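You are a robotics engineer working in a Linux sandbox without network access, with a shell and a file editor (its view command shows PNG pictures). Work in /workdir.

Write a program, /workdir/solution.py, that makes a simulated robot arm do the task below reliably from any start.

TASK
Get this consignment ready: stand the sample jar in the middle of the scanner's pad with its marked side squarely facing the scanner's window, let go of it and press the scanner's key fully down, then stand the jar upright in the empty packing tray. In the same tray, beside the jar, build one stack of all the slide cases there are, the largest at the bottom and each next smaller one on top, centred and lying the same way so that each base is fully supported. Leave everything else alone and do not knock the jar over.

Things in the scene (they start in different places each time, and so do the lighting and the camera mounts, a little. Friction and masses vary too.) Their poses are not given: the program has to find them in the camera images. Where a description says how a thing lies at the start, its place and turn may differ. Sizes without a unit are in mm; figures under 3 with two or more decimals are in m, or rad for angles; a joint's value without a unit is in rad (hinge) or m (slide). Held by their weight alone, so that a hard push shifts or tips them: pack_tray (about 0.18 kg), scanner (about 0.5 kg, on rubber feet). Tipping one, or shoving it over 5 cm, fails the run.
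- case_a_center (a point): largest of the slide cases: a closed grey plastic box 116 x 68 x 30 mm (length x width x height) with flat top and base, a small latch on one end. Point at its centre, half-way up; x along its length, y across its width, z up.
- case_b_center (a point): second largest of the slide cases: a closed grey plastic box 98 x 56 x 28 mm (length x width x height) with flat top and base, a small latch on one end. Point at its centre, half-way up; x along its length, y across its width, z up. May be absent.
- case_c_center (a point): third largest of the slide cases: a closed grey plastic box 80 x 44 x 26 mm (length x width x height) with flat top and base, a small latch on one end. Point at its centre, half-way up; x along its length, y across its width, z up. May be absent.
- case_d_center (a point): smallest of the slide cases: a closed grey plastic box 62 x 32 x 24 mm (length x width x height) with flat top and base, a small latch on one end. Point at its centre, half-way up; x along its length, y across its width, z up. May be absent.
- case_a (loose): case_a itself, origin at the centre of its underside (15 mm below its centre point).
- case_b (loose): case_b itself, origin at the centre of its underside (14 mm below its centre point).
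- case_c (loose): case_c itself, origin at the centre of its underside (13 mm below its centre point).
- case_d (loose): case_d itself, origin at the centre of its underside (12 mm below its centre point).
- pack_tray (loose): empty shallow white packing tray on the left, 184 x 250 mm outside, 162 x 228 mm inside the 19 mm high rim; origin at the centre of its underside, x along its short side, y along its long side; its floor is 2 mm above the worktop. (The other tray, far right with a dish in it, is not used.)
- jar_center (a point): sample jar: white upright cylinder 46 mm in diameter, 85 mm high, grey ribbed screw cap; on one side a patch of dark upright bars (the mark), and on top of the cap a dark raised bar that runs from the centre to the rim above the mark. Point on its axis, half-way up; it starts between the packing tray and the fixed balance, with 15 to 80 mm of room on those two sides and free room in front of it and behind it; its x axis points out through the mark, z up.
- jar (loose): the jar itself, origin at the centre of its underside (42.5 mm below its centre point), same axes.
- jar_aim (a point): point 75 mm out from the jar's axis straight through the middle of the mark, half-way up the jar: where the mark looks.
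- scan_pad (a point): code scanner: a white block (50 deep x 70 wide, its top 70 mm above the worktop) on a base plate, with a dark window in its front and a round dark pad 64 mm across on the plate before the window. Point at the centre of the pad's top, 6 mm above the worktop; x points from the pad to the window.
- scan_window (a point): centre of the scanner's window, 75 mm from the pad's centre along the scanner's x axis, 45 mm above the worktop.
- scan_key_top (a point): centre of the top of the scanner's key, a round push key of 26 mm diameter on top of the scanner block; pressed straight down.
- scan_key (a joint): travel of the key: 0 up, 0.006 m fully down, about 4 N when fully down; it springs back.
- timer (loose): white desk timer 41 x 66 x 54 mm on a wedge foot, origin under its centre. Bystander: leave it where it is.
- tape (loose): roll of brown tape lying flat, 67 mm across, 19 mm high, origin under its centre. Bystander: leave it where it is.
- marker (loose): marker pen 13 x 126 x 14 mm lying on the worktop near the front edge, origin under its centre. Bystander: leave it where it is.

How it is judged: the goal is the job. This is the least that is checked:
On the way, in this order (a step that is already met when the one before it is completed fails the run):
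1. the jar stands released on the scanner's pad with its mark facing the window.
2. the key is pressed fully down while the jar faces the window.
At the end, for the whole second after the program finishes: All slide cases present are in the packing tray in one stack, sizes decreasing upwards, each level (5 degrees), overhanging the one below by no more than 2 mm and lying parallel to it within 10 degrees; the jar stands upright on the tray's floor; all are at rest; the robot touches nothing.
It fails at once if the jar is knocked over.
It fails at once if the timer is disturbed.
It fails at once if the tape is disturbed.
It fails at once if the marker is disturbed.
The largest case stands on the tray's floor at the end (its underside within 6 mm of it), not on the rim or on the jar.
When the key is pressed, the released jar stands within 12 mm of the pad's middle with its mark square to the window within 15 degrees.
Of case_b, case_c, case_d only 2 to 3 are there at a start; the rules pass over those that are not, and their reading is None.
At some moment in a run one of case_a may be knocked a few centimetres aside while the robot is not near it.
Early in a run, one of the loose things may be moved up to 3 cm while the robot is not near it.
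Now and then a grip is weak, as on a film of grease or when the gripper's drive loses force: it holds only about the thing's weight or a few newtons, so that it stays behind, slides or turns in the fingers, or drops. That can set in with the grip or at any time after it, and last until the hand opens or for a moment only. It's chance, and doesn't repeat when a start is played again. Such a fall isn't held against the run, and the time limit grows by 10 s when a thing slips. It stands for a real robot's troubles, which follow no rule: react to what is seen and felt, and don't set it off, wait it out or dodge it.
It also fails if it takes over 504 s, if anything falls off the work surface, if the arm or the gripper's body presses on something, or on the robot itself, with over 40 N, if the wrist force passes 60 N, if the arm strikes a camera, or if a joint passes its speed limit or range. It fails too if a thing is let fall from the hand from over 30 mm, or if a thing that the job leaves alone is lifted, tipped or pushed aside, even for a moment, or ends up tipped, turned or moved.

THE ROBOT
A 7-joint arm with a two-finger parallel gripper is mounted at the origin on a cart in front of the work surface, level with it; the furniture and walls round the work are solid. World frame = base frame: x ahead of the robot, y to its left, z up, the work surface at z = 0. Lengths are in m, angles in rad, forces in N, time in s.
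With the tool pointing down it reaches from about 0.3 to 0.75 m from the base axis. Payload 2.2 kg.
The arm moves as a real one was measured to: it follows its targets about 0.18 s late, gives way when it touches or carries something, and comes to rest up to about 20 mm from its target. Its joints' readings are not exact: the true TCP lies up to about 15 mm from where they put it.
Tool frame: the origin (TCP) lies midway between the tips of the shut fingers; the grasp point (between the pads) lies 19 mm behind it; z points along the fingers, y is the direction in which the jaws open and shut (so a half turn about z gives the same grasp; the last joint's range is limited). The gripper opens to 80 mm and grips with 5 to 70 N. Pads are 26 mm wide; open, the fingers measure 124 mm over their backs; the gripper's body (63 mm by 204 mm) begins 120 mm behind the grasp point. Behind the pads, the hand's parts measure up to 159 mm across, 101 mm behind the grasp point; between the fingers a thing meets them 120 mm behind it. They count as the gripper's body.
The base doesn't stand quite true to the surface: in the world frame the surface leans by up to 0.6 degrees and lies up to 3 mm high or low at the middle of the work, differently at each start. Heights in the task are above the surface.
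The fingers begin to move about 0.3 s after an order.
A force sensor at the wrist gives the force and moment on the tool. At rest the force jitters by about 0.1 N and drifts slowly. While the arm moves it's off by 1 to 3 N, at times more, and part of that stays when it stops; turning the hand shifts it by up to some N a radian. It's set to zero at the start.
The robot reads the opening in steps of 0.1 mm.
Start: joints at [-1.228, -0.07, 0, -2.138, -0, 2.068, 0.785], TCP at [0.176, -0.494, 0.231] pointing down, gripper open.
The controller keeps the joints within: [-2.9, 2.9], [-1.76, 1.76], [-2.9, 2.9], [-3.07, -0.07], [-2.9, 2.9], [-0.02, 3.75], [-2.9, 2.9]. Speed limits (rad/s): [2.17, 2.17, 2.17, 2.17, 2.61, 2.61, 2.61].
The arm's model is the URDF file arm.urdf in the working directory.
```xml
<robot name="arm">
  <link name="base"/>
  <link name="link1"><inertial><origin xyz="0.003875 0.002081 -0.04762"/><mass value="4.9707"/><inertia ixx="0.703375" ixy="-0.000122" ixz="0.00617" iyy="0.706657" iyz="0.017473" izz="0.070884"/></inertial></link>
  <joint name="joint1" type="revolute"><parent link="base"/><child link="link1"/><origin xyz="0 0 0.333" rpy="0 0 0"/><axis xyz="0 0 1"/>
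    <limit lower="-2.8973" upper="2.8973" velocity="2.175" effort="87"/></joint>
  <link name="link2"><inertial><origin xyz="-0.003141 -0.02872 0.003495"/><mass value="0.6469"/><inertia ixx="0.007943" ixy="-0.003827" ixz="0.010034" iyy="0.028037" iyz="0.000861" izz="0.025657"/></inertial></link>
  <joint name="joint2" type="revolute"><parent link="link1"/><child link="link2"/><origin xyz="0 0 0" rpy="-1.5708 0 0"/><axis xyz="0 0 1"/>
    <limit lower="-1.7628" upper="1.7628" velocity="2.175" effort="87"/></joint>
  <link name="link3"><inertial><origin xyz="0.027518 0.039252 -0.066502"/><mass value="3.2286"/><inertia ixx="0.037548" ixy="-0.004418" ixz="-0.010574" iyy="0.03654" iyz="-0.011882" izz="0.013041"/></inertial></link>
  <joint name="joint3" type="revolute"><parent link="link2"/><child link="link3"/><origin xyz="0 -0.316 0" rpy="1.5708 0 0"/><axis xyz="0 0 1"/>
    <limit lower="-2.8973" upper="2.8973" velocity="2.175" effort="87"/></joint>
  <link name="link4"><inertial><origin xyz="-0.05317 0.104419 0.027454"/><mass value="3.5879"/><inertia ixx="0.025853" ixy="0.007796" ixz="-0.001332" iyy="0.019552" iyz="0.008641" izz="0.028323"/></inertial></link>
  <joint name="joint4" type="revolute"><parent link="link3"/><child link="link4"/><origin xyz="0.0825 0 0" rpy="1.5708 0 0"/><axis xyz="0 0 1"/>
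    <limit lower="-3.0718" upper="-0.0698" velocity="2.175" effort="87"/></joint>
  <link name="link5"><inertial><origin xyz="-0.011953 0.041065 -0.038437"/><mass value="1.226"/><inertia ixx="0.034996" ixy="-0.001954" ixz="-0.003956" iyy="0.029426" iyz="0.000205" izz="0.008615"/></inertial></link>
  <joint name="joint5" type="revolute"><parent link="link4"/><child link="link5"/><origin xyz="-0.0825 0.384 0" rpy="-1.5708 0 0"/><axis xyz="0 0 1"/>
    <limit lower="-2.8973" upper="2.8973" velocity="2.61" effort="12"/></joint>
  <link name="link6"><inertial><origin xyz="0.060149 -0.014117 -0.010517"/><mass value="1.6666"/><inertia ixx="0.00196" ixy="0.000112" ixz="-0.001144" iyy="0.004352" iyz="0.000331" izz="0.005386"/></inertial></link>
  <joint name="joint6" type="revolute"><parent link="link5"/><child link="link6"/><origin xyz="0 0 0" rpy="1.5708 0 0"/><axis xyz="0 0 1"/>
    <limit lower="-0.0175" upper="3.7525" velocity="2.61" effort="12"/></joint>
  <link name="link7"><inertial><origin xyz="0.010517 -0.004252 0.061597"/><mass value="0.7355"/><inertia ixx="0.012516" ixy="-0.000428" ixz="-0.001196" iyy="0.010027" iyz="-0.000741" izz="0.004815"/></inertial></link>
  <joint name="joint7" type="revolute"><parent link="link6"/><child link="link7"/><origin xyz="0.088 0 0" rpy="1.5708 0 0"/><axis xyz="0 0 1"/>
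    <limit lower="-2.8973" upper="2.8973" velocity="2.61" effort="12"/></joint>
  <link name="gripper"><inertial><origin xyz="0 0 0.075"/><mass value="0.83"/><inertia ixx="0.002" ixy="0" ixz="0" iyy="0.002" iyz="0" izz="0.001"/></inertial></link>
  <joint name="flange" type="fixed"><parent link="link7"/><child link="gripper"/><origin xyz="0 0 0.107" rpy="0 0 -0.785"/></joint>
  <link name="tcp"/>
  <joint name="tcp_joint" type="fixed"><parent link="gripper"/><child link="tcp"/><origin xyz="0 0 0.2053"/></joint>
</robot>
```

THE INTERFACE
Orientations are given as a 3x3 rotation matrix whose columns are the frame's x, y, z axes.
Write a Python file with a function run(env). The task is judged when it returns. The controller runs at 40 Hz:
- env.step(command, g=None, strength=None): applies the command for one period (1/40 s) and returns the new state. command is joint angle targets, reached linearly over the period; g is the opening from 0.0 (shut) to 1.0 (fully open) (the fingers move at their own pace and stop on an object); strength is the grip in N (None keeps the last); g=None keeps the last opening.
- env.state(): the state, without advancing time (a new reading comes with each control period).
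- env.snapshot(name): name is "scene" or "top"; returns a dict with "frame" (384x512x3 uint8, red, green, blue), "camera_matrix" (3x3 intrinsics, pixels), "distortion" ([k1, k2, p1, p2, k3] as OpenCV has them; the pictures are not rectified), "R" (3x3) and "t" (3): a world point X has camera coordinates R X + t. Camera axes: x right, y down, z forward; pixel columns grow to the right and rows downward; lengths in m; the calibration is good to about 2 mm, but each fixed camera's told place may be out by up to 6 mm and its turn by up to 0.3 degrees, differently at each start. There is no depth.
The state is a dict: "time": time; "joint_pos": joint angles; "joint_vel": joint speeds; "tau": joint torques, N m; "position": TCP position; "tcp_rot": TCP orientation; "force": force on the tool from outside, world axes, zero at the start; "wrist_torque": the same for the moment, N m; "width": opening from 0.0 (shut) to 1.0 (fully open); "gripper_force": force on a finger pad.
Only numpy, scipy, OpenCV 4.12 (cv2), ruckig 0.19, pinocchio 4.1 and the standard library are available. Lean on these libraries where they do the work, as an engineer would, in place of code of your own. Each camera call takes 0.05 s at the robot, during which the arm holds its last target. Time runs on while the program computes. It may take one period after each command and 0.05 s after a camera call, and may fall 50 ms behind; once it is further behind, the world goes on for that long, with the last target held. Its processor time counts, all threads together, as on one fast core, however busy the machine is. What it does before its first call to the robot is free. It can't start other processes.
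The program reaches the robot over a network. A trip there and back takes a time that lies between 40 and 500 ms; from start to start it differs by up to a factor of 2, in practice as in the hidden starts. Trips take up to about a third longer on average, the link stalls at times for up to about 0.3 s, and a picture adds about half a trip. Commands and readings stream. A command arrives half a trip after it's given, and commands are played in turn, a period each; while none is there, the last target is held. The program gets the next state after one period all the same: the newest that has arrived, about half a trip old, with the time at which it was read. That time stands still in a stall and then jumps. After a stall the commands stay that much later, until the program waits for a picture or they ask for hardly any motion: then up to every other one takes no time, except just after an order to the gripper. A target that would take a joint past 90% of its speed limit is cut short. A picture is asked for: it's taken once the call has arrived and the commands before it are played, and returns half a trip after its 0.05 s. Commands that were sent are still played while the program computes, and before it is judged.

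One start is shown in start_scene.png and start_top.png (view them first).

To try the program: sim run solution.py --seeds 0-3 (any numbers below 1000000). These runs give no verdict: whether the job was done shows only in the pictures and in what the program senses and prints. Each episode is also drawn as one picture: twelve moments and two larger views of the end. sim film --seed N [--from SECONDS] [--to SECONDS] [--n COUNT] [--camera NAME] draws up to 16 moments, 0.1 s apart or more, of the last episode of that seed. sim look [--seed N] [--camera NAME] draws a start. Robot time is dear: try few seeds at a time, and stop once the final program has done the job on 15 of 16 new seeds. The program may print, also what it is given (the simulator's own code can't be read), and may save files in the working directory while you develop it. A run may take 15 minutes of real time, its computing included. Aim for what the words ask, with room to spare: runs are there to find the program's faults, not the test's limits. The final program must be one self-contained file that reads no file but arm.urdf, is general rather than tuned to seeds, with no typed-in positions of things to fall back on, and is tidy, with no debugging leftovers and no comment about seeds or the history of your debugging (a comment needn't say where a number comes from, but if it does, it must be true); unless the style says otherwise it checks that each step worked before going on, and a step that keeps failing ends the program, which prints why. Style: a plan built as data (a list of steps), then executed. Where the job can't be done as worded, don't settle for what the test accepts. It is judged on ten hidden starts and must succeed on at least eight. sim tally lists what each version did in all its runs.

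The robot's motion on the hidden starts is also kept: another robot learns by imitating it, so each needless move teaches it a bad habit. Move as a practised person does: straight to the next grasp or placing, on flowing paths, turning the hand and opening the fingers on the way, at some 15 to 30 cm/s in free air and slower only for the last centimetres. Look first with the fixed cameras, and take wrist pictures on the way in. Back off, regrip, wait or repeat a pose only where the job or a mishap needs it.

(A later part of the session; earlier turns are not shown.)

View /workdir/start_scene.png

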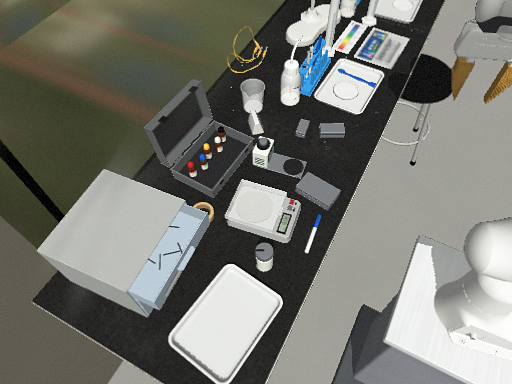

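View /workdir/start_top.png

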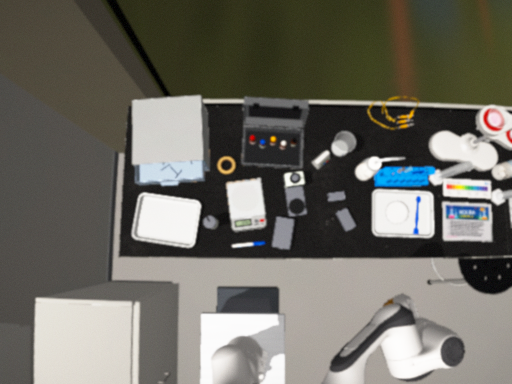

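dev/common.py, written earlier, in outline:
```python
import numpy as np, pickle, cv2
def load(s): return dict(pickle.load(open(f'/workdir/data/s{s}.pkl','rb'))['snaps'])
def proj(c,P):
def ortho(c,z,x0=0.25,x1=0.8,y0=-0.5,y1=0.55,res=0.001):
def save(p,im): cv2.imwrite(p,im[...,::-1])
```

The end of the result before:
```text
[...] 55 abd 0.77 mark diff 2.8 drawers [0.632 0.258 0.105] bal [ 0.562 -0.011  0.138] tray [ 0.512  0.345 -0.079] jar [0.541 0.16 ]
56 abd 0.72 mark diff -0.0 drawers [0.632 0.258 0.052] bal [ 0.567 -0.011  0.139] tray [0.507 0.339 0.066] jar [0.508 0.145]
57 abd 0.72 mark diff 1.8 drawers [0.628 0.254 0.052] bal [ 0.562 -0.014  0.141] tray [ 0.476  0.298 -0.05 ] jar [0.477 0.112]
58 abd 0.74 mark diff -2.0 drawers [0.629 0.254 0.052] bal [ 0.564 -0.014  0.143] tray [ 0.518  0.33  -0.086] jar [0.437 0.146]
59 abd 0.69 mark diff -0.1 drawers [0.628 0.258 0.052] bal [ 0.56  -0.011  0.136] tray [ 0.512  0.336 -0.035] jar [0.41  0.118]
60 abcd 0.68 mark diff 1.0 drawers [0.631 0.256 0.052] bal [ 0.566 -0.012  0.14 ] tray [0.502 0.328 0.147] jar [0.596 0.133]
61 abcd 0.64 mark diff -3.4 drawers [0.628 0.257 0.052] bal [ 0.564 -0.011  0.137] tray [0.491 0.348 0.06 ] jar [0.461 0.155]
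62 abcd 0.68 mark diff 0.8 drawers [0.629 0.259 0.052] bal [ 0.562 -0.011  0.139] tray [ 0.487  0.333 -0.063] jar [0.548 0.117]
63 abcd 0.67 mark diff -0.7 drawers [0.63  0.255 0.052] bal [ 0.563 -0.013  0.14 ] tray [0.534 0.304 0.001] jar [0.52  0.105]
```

```bash
cd /workdir; time sim run dev/trial.py --seeds 0
```

```text
seed 0: ran (50.35 s, 0.72 s of it while the program computed)
  peaks (forces smoothed over 0.04 s; joint_speed as a share of its limit): {'wrist_N': 12.53, 'joint_speed': 0.63}
  printed:
    [('tray', array([ 0.49 ,  0.325, -0.15 ])), ('balance', array([ 0.564, -0.013,  0.135])), ('scanner', array([ 0.539, -0.187, -0.304])), ('jar', array([0.491, 0.114, 2.436])), ('case_a', array([ 0.412, -0.344, -1.455])), ('case_b', array([ 0.599, -0.369,  0.513])), ('case_c', array([ 0.421, -0.209,  0.297])), ('case_d', array([ 0.513, -0.3  ,  0.258])), ('drawers', array([0.619, 0.251, 0.052]))]
      look ('scene', 'top') t=6.0 hand q 0.90 corr [-1.   2.1 -0.3  1.4 -0.5] err [-0.8 -0.9 -0.  -0.6  3.3]
       track jar q 0.99 0.99 doubt 0.3 moved [ 1.7  1.3 -1.1]
      mark True 3.474358329330426
      gripped jar t=7.8 w 44.7 F 5.0 err [-1.1  0.1  0.3 -0.7  2.6] shift 0.000 fz -0.3
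      look ('scene',) t=11.7 hand q 1.00 corr [-0.4  0.  -0.5  0.4  0. ] err [-1.6  1.3 -3.   1.2  6.5]
       track scanner q 0.90 0.90 doubt 0.5 moved [1.8 1.2 0. ]
      set jar t=13.4 err [-1.4  0.3  0.8  2.3  4.1] ref -5.5 weight 1.80 fz 3.6
      look ('scene',) t=16.6 hand q 0.80 corr [ 0.2 -0.1 -0.2  0.  -0.1] err [-1.   0.3 -0.5  0.   2.8]
       track jar q 0.84 0.84 doubt 0.5 moved [ 1.8 -2.8 -8.2]
       track scanner q 0.94 0.94 doubt 0.5 moved [0.1 0.4 0.2]
      mark True -4.601458086975075 [ 0.3230685  -2.93396436]
      key True [-0.81292542  0.39273877 -0.1504444  -0.26125847 -0.45856326] 9.422854116515442
      gripped jar t=21.8 w 44.7 F 5.2 err [-0.8  0.8  0.   0.2  2.3] shift 0.000 fz -9.0
      look ('scene',) t=25.1 hand q 0.82 corr [ 0.3 -0.7  0.4 -0.8  0.1] err [-1.1 -1.6 -2.8 -0.6  4.7]
       track tray q 1.00 1.00 doubt 0.4 moved [ 2.   2.1 -0. ]
      set jar t=27.4 err [-0.9 -1.   0.7 -0.4  1.4] ref -9.9 weight 11.14 fz 4.1
      look ('scene',) t=32.8 hand q 0.80 corr [-0.4  0.5 -0.7 -0.5  0. ] err [0.2 1.2 0.4 0.8 2.6]
       track case_a q 0.94 0.94 doubt 0.5 moved [2.  1.5 0.2]
       track jar q 0.82 0.82 doubt 0.4 moved [0.3 3.2 2.5]
      gripped case_a t=34.6 w 65.6 F 30.0 err [-0.1  0.4  0.5  1.4  2.4] shift 0.000 fz 0.6
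      look ('scene',) t=38.0 hand q 0.86 corr [-0.   0.   0.3  0.2 -0. ] err [-2.  -1.7 -3.2 -0.5  8.2]
       track tray q 1.00 1.00 doubt 0.4 moved [-0.  -0.2  0. ]
      set case_a t=40.0 err [-0.5 -1.3  1.  -0.7  4.1] ref -5.9 weight 1.75 fz 3.2
      look ('scene',) t=44.8 hand q 0.74 corr [-0.   0.  -0.6 -0.5  0.1] err [ 0.3  1.  -0.1  0.3  0.2]
       track case_b q 0.96 0.96 doubt 0.6 moved [ 1.7  1.5 -0.7]
       track case_a q 0.98 0.98 doubt 0.3 moved [ 0.8  0.6 -0.2]
      gripped case_b t=46.5 w 53.9 F 30.0 err [ 0.1  0.2  0.1  0.7 -0.1] shift 0.000 fz -0.4
    Traceback (most recent call last):
      File "/workdir/dev/trial.py", line 1178, in run
        _run(Rec())
        ~~~~^^^^^^^
      File "/workdir/dev/trial.py", line 1158, in run
        move(case, lambda: Spot(below.pose[:2], below.pose[2], below.top, below), also=bench.cases[:bench.cases.index(case)])
        ~~~~^^^^^^^^^^^^^^^^^^^^^^^^^^^^^^^^^^^^^^^^^^^^^^^^^^^^^^^^^^^^^^^^^^^^^^^^^^^^^^^^^^^^^^^^^^^^^^^^^^^^^^^^^^^^^^^^^
      File "/workdir/dev/trial.py", line 1139, in move
        job.travel(job.viewpoint(over, [s.base]))
        ~~~~~~~~~~^^^^^^^^^^^^^^^^^^^^^^^^^^^^^^^
      File "/workdir/dev/trial.py", line 973, in travel
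        raise StepFailed(f"the {self.bench.held.name} slipped out of the fingers")
    program.StepFailed: the case_b slipped out of the fingers
    
    LOG run_4935842.pkl
seed 0 drawn, picture: /workdir/pics/film_69_0.png
1 run

real	0m55.644s
user	0m0.033s
sys	0m0.011s
```

```bash
cd /workdir; cat > dev/pl.py <<'E'
import sys; sys.path.insert(0,'dev')
from common import *
log=pickle.load(open('data/'+sys.argv[1],'rb')); t0,t1=(float(sys.argv[2]),float(sys.argv[3])) if len(sys.argv)>2 else (0,1e9)
L=[l for l in log if l[0]=='step' and t0<=l[3]['time']<=t1]
S={k:np.array([l[3][k] for l in L]) for k in L[0][3]}; t=S['time']
tu,i=np.unique(t,return_index=True); T=np.arange(tu[0],tu[-1],.05); P=np.array([np.interp(T,tu,S['position'][i,k]) for k in range(3)]).T
plot('pics/a.png',[('width mm, cmd, grip force',[(t,S['width']*80),(t,np.array([l[2] for l in L])*80),(t,S['gripper_force'])]),('force',[(t,S['force'][:,i]) for i in range(3)]),('torque',[(t,S['wrist_torque'][:,i]) for i in range(3)]),('z',[(t,S['position'][:,2])]),('xy',[(t,S['position'][:,i]) for i in range(2)]),('speed, j7 vel/10',[(T[1:],np.linalg.norm(np.diff(P,axis=0),axis=1)/.05),(t,S['joint_vel'][:,6]/10)])],H=220)
E
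python3 dev/pl.py run_4935842.pkl
```

View /workdir/pics/a.png

View /workdir/pics/film_69_0.png

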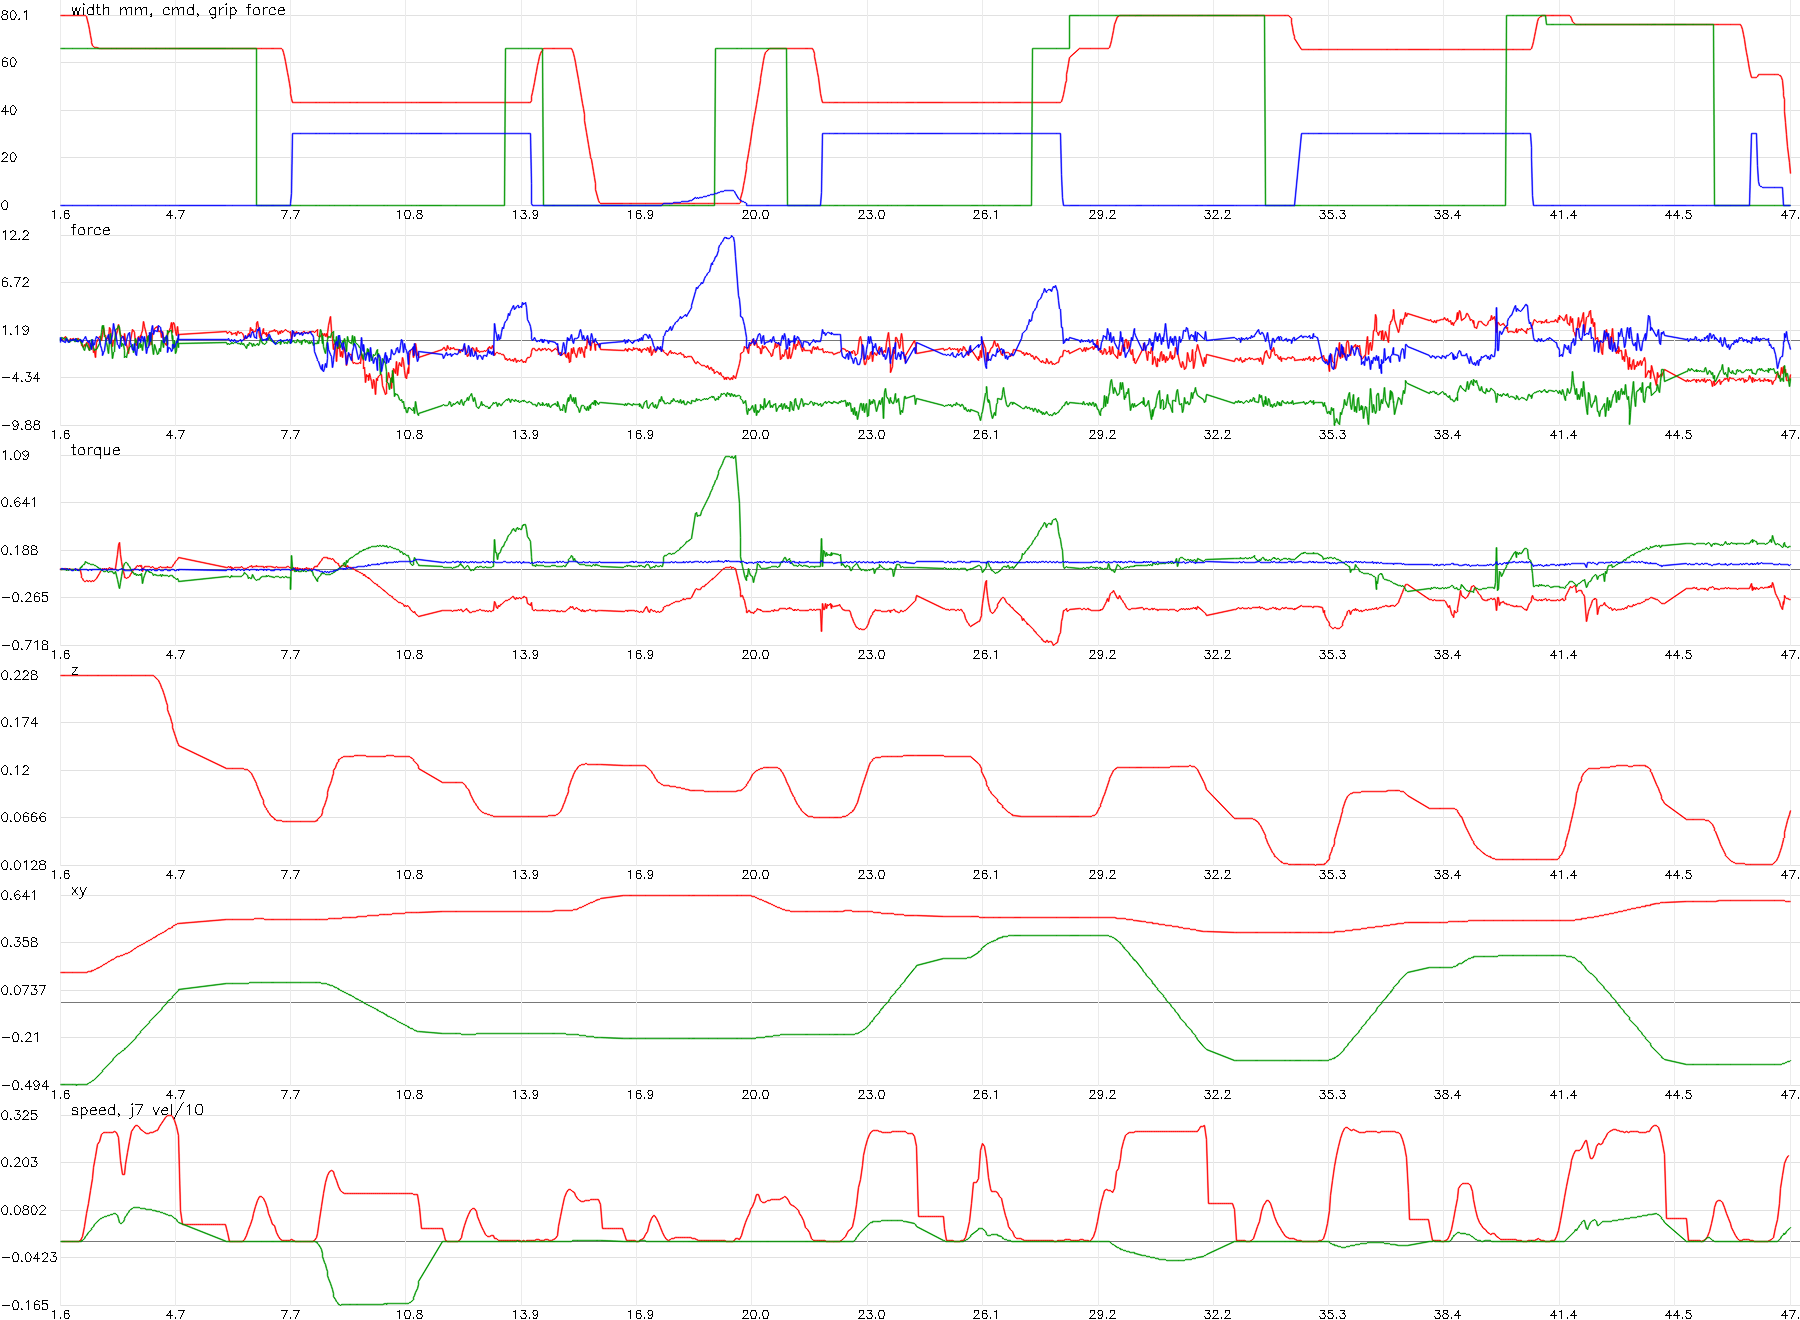

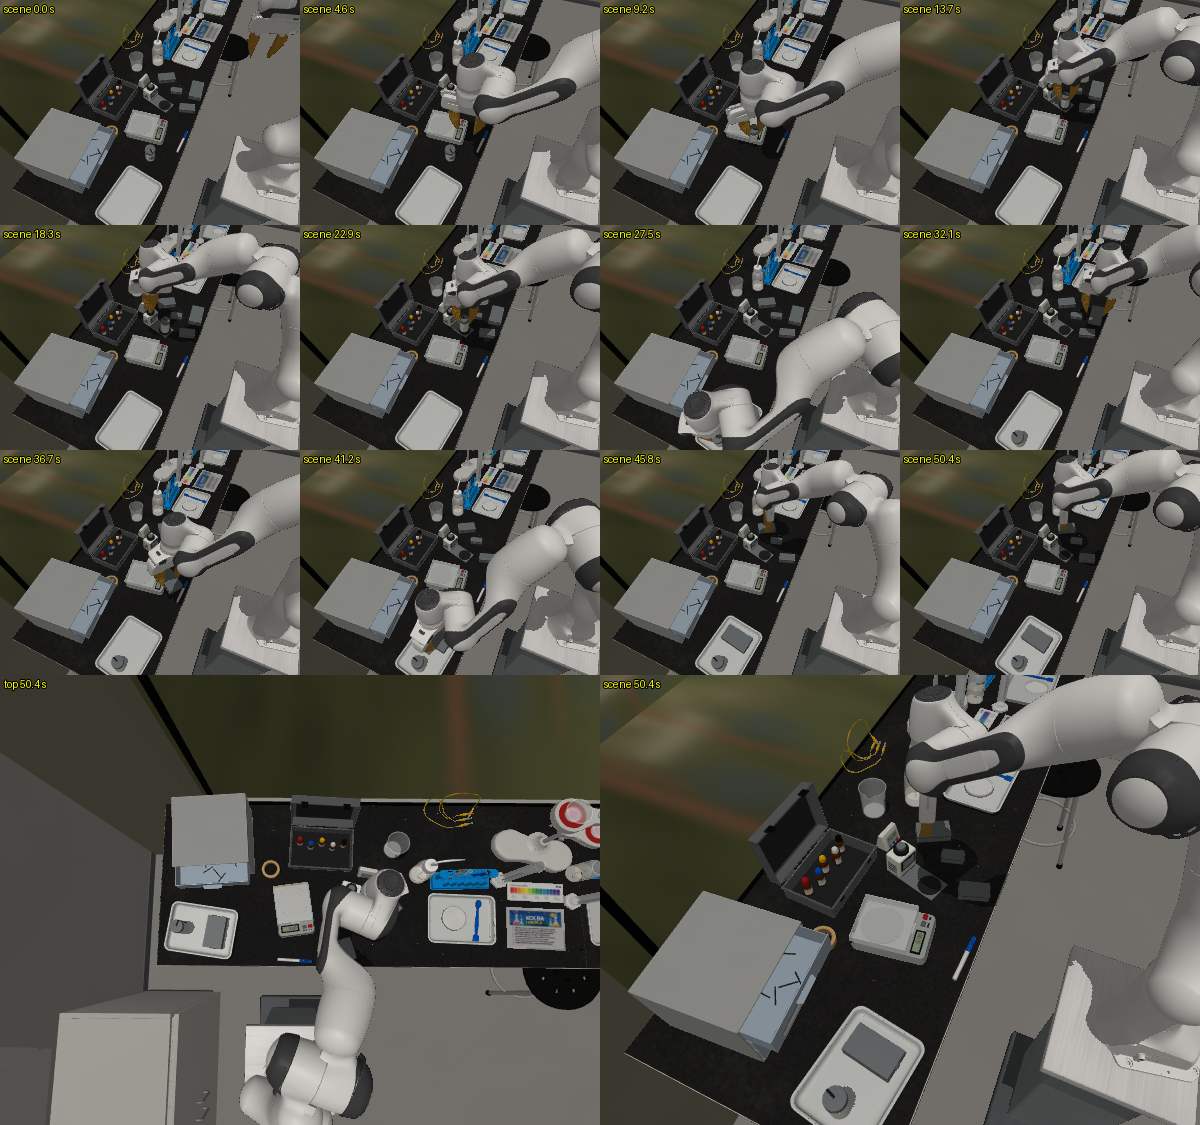

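```bash
cd /workdir; python3 - <<'E'
import pickle,numpy as np
log=pickle.load(open('data/run_4935842.pkl','rb'))
for a,b in ((17.2,19.9),(46.2,48)):
  for l in [l for l in log if l[0]=='step' and a<l[3]['time']<b][::2]:
    s=l[3]; print('%.2f'%s['time'],np.round(s['position']*1e3,1),np.round(s['force'],1),round(s['gripper_force'],1),round(s['width']*80,1))
E
sim film --seed 0 --from 16.8 --to 19.8 --n 4 --camera scene;  sim film --seed 0 --from 46.6 --to 48.4 --n 6
```

```text
17.23 [ 639.6 -217.8  122.4] [-0.9 -7.9  0.2] 0.0 0.4
17.27 [ 639.8 -217.9  119.8] [-0.7 -7.5  0.4] 0.0 0.4
17.32 [ 640.  -218.   116.6] [-1.5 -7.3 -0.1] 0.0 0.4
17.38 [ 640.1 -218.   113.2] [-1.1 -7.8 -0.8] 0.0 0.4
17.44 [ 640.  -218.   109.1] [-1.3 -7.9 -1.2] 0.0 0.4
17.49 [ 640.  -218.   106.6] [-0.9 -7.4 -0.9] 0.0 0.4
17.54 [ 639.9 -217.9  104.8] [-1.  -7.2 -0.7] 0.0 0.4
17.59 [ 639.9 -217.9  103.5] [-1.1 -7.1 -0.6] 0.0 0.4
17.63 [ 640.  -218.   102.9] [-1.3 -7.   0.4] 0.6 0.4
17.65 [ 640.  -218.   102.8] [-1.4 -7.3  0.5] 0.6 0.4
17.70 [ 639.9 -217.9  102.6] [-1.5 -7.4  1.1] 0.6 0.4
17.75 [ 639.9 -217.9  102.5] [-1.6 -7.3  1.1] 0.7 0.4
17.85 [ 639.9 -217.9  102. ] [-1.5 -7.   1.1] 0.8 0.4
17.89 [ 640.  -217.9  101.7] [-1.5 -6.7  1.7] 0.8 0.4
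17.94 [ 640.  -217.9  101.3] [-1.6 -7.1  2. ] 0.9 0.4
17.99 [ 640.  -217.9  100.8] [-1.6 -7.   2.1] 1.0 0.4
18.05 [ 640.  -217.9  100.2] [-1.6 -7.3  2.5] 1.2 0.4
18.10 [ 640.  -217.9   99.8] [-1.7 -7.4  2.6] 1.3 0.4
18.15 [ 640.  -217.9   99.3] [-1.7 -7.2  2.7] 1.4 0.4
18.15 [ 640.  -217.9   99.3] [-1.7 -7.2  2.7] 1.4 0.4
18.19 [ 640.  -217.9   98.9] [-2.  -7.5  2.9] 1.5 0.4
18.24 [ 640.  -217.9   98.5] [-2.1 -7.5  2.7] 1.6 0.4
18.34 [ 640.  -217.9   97.6] [-1.9 -7.4  3.6] 1.8 0.4
18.38 [ 640.  -217.9   97.3] [-1.9 -7.   4. ] 1.8 0.4
18.38 [ 640.  -217.9   97.3] [-1.9 -7.   4. ] 1.8 0.4
18.48 [ 640.1 -217.9   96.7] [-2.7 -7.1  5.7] 3.0 0.4
18.53 [ 640.1 -217.9   96.7] [-2.5 -7.   6.1] 3.0 0.4
18.59 [ 640.1 -217.9   96.7] [-2.7 -6.9  6.3] 3.0 0.4
18.64 [ 640.1 -217.9   96.6] [-3.  -7.   6.7] 3.2 0.4
18.67 [ 640.1 -217.9   96.6] [-3.  -6.9  6.6] 3.3 0.4
18.72 [ 640.1 -217.9   96.5] [-2.9 -6.8  7.2] 3.6 0.4
18.77 [ 640.1 -217.9   96.5] [-3.2 -6.8  7.5] 3.7 0.4
18.84 [ 640.1 -217.9   96.4] [-3.5 -6.7  8. ] 4.1 0.4
18.89 [ 640.1 -217.9   96.4] [-3.2 -6.6  8.9] 4.3 0.4
18.93 [ 640.2 -217.9   96.3] [-3.5 -6.7  9.1] 4.5 0.4
18.98 [ 640.2 -217.9   96.3] [-3.8 -6.8  9.4] 4.7 0.4
19.02 [ 640.2 -217.9   96.2] [-3.7 -6.8  9.8] 5.0 0.4
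19.10 [ 640.2 -217.9   96.2] [-3.7 -6.5 10.6] 5.3 0.4
19.15 [ 640.2 -218.    96.1] [-3.8 -6.5 11.1] 5.5 0.4
19.19 [ 640.2 -217.9   96.1] [-4.2 -6.4 11.5] 5.7 0.4
19.24 [ 640.2 -218.    96. ] [-4.5 -6.2 12. ] 6.0 0.4
19.29 [ 640.2 -218.    96. ] [-4.6 -6.6 11.8] 5.9 0.4
19.32 [ 640.2 -218.    96. ] [-4.3 -6.1 11.8] 6.0 0.4
19.38 [ 640.2 -218.    96. ] [-4.6 -6.3 11.9] 6.0 0.4
19.43 [ 640.2 -218.    96. ] [-4.3 -6.2 12. ] 6.0 0.4
19.44 [ 640.2 -218.    96. ] [-4.4 -6.2 12. ] 6.0 0.4
19.49 [ 640.2 -218.    96. ] [-4.1 -6.6 11.9] 6.0 0.4
19.54 [ 640.3 -218.    96.3] [-4.4 -6.5  9.8] 4.8 0.4
19.63 [ 640.2 -218.    96.8] [-2.8 -6.5  4.8] 2.4 0.4
19.68 [ 640.4 -218.    97.2] [-1.5 -6.7  2.8] 1.8 2.6
19.75 [ 641.1 -218.2   99.1] [-1.4 -7.3  2.2] 1.4 8.0
19.80 [ 641.4 -218.3  101.5] [-0.9 -7.   1. ] 0.8 12.9
19.82 [ 641.4 -218.3  102.9] [-0.8 -7.8  0.3] 0.5 15.2
19.87 [ 640.8 -218.1  105.5] [-1.1 -8.7 -1. ] 0.0 19.3
46.21 [ 606.3 -371.7   14.4] [-4.4 -3.5  0.3] 0.0 76.0
46.26 [ 606.3 -371.7   14.3] [-4.5 -3.8  0.3] 0.0 75.2
46.31 [ 606.3 -371.7   14.1] [-4.4 -3.7 -0.2] 0.0 72.0
46.37 [ 606.3 -371.7   13.9] [-4.6 -3.5 -0.1] 0.0 66.8
46.42 [ 606.3 -371.7   13.7] [-4.7 -3.5 -0.2] 0.0 61.9
46.47 [ 606.2 -371.7   13.5] [-4.1 -3.5 -0.2] 0.0 57.1
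46.53 [ 606.3 -371.7   13.5] [-4.9 -3.9  0.3] 30.0 53.9
46.58 [ 606.3 -371.7   13.5] [-4.4 -3.8  0.2] 30.0 53.9
46.62 [ 606.3 -371.7   13.5] [-4.6 -4.1 -0.1] 30.0 53.9
46.67 [ 606.3 -371.7   13.5] [-4.7 -3.4 -0.1] 16.6 54.3
46.73 [ 606.3 -371.7   13.5] [-4.5 -3.3 -0.2] 8.3 55.1
46.78 [ 606.3 -371.7   13.5] [-4.6 -3.3  0. ] 7.6 55.1
46.83 [ 606.3 -371.7   13.5] [-4.8 -3.5  0.2] 7.5 55.1
46.86 [ 606.3 -371.7   13.5] [-4.5 -3.6  0.2] 7.5 55.1
46.91 [ 606.3 -371.7   13.5] [-4.7 -3.5  0.1] 7.5 55.1
46.96 [ 606.3 -371.7   13.5] [-4.8 -3.7  0.2] 7.5 55.1
46.99 [ 606.3 -371.7   13.5] [-4.8 -3.5 -0.4] 7.5 55.1
47.03 [ 606.4 -371.7   13.6] [-4.7 -3.4 -0.5] 7.5 55.1
47.08 [ 606.5 -371.8   13.9] [-5.2 -3.4 -0.9] 7.5 55.1
47.17 [ 606.8 -372.    16.4] [-4.6 -3.9 -1.7] 7.5 55.1
47.22 [ 606.7 -371.8   20. ] [-3.7 -3.6 -3.2] 7.5 54.9
47.27 [ 606.7 -371.2   25.5] [-4.5 -4.2 -2.3] 7.5 54.6
47.32 [ 606.5 -369.8   32.7] [-3.2 -4.4 -1.9] 7.5 53.8
47.37 [ 606.2 -367.1   41.4] [-3.  -4.8 -0.6] 0.0 47.9
47.38 [ 606.1 -366.5   42.9] [-3.7 -4.1 -0.2] 0.0 46.2
47.41 [ 605.8 -363.8   49.3] [-3.8 -3.   0.8] 0.0 39.6
47.46 [ 605.1 -358.9   58.9] [-4.7 -3.8  1. ] 0.0 29.7
47.52 [ 604.  -351.9   69.7] [-4.7 -5.4 -0.7] 0.0 18.1
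picture: /workdir/pics/part_0_0.png
picture: /workdir/pics/part_1_0.png
```

View /workdir/pics/part_0_0.png

View /workdir/pics/part_1_0.png

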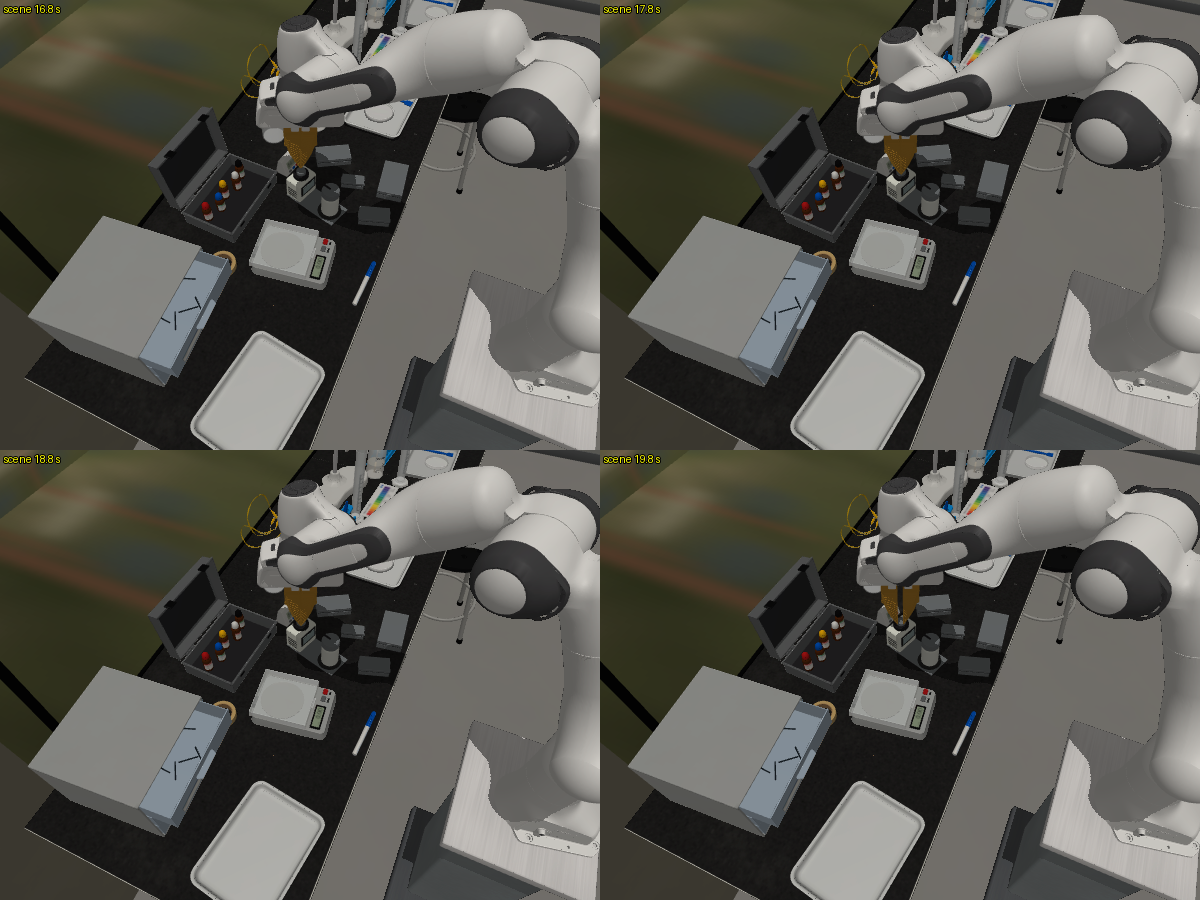

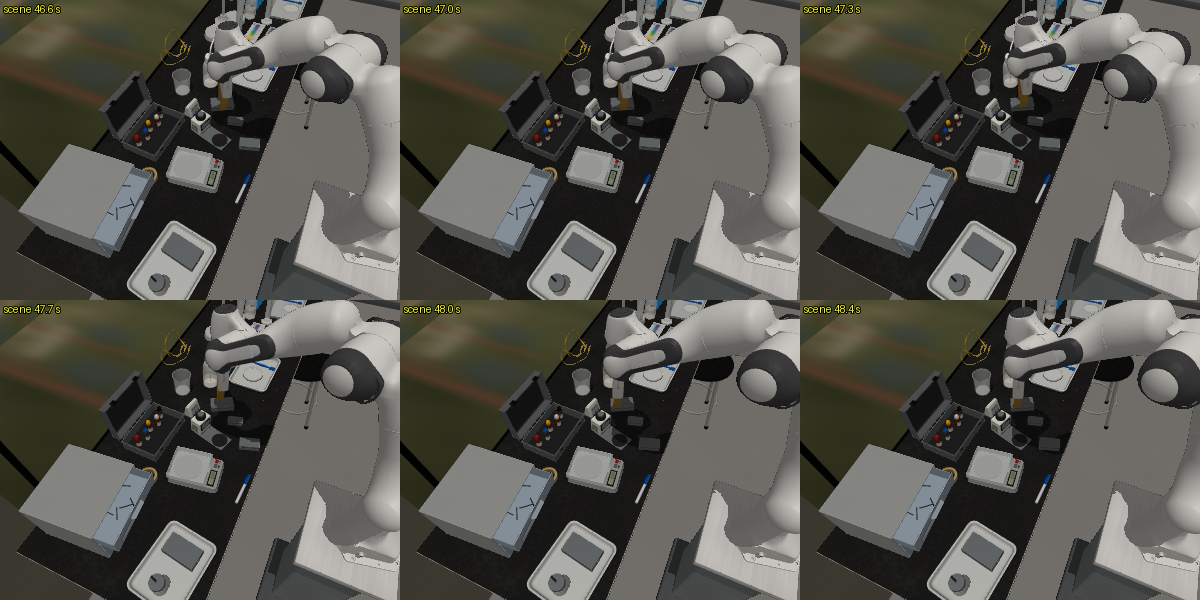

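```bash
cd /workdir; cat src/[1-6]*.py > dev/touch.py; cat >> dev/touch.py <<'E'
def run(env):
    job = Job(env); bench, arm = job.bench, job.arm
    job.survey(); jar, scanner, tray = bench["jar"], bench["scanner"], bench["tray"]
    job.travel(np.r_[jar.pose[:2]+(0,-.04),.13,-1.2,0],0.066); job.look([jar],(),("scene","top"))
    for n,xy,h in [('pad',scanner.pose[:2],.006),('key',scanner.at(KEY_OFFSET),KEY_TOP),('case_a',bench['case_a'].pose[:2],.030),('tray',tray.pose[:2],.002)]:
        g=np.r_[xy,job.vision.worktop(xy)+h,-1.2,0]
        job.travel(job.above(g,h,.04),0.0); job.look([])
        g[2]=job.vision.worktop(xy)+h
        f=arm.lift; r=job.feel_down(g+(0,0,.004,0,0),6. if n=='key' else 2.,.03); arm.wait_for(lambda:False,.3)
        print(n,r,((arm.measured_pose-g)*1e3).round(1),round(arm.lift-f,1),job.vision.worktop(xy))
    print((job.vision.calibration*1e3).round(1))
E
sim run dev/touch.py --seeds 2-3 | grep -v 'track'
```

```text
seed 2: ran (27.33 s, 0.72 s of it while the program computed)
  peaks (forces smoothed over 0.04 s; joint_speed as a share of its limit): {'wrist_N': 16.66, 'joint_speed': 0.42}
  printed:
      look ('scene', 'top') t=5.9 hand q 0.84 corr [ 0.1  2.2 -0.4  2.8 -1.9] err [-0.7 -0.8 -0.1 -0.5  2.5]
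      look ('scene',) t=8.2 hand q 0.71 corr [-0.3 -0.1 -0.1  0.3  0.1] err [-0.   0.6  0.1  0.5  1.5]
    pad True [-0.   0.2  2.2  0.3  1.1] 5.6 -0.0015221927923297553
      look ('scene',) t=12.4 hand q 0.74 corr [ 0.2  0.1 -0.2  0.2  0.1] err [-0.6  0.9 -0.6  0.4  1.7]
    key True [-0.4  0.6 -1.7 -0.2 -1.5] 9.5 -0.0019269317083544337
      look ('scene',) t=17.8 hand q 0.88 corr [0.9 0.1 0.4 0.5 0.1] err [0.3 0.3 0.  0.4 0.9]
    case_a True [ 0.5  0.4  0.1  0.4 -1.2] 7.5 -0.0014050322465482175
      look ('scene',) t=24.6 hand q 0.72 corr [-0.4 -0.5  0.1  0.6  0.4] err [-1.3 -0.7  4.8  0.7 -0.2]
    tray True [ -3.6   3.8  37.6   5.3 -16.9] 9.8 0.00046207309569169016
    [ 2.4  5.7  0.1 -5.3  7.3 -1.3  3.9  2.4 -2.1  5.1 -4.1 -2.2  1.4 -2.6
     -2.8  2.  -0.8  0.9 -2.8  0.8  1.5 -0.7 -2.9  3.4  0.3  0.1  0.1]
seed 3: ran (30.61 s, 0.77 s of it while the program computed)
  peaks (forces smoothed over 0.04 s; joint_speed as a share of its limit): {'wrist_N': 13.27, 'joint_speed': 0.52}
  printed:
      look ('scene', 'top') t=6.5 hand q 0.82 corr [-3.4  2.7 -1.8  1.8  5.3] err [-0.6 -0.4  0.2 -0.6  2. ]
      look ('scene',) t=9.0 hand q 0.87 corr [-0.1 -0.2  0.1  0.5  0.1] err [0.1 0.7 0.2 0.5 1.3]
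    pad True [-0.   0.3  1.7  0.6  0.9] 6.9 -0.0015786145434727532
      look ('scene',) t=13.6 hand q 1.00 corr [ 0.3  0.  -1.3  0.1 -0.1] err [-0.7  0.2 -0.5  0.1  1.6]
    key True [-0.4  0.1 -2.3 -0.2 -2. ] 11.1 -0.001652450328476893
      look ('scene',) t=19.6 hand q 0.81 corr [ 0.6 -0.4  0.8  0.2  0.3] err [0.4 0.7 0.1 0.7 1.3]
    case_a True [ 0.7  0.1 -1.   0.4 -2.8] 7.2 -0.0016830069116195575
      look ('scene',) t=26.3 hand q 0.87 corr [ 0.2  0.5 -0.  -0.4  0.2] err [-0.4 -1.5 -0.1 -0.8  3.8]
    tray True [ 0.3 -0.9  1.3 -1.4  2.2] 6.9 -0.0008112327605832579
    [ 5.8  5.5 -2.  -3.2  6.8 -5.2  5.   1.5 -0.4  2.7  2.7 -2.2  0.7 -2.4
     -1.   1.2  0.6 -1.1  3.6 -0.4  0.  -1.3  0.4  1.6  0.4  0.5  0.1]
seed 2 drawn, picture: /workdir/pics/film_71_2.png
seed 3 drawn, picture: /workdir/pics/film_71_3.png
2 run
```

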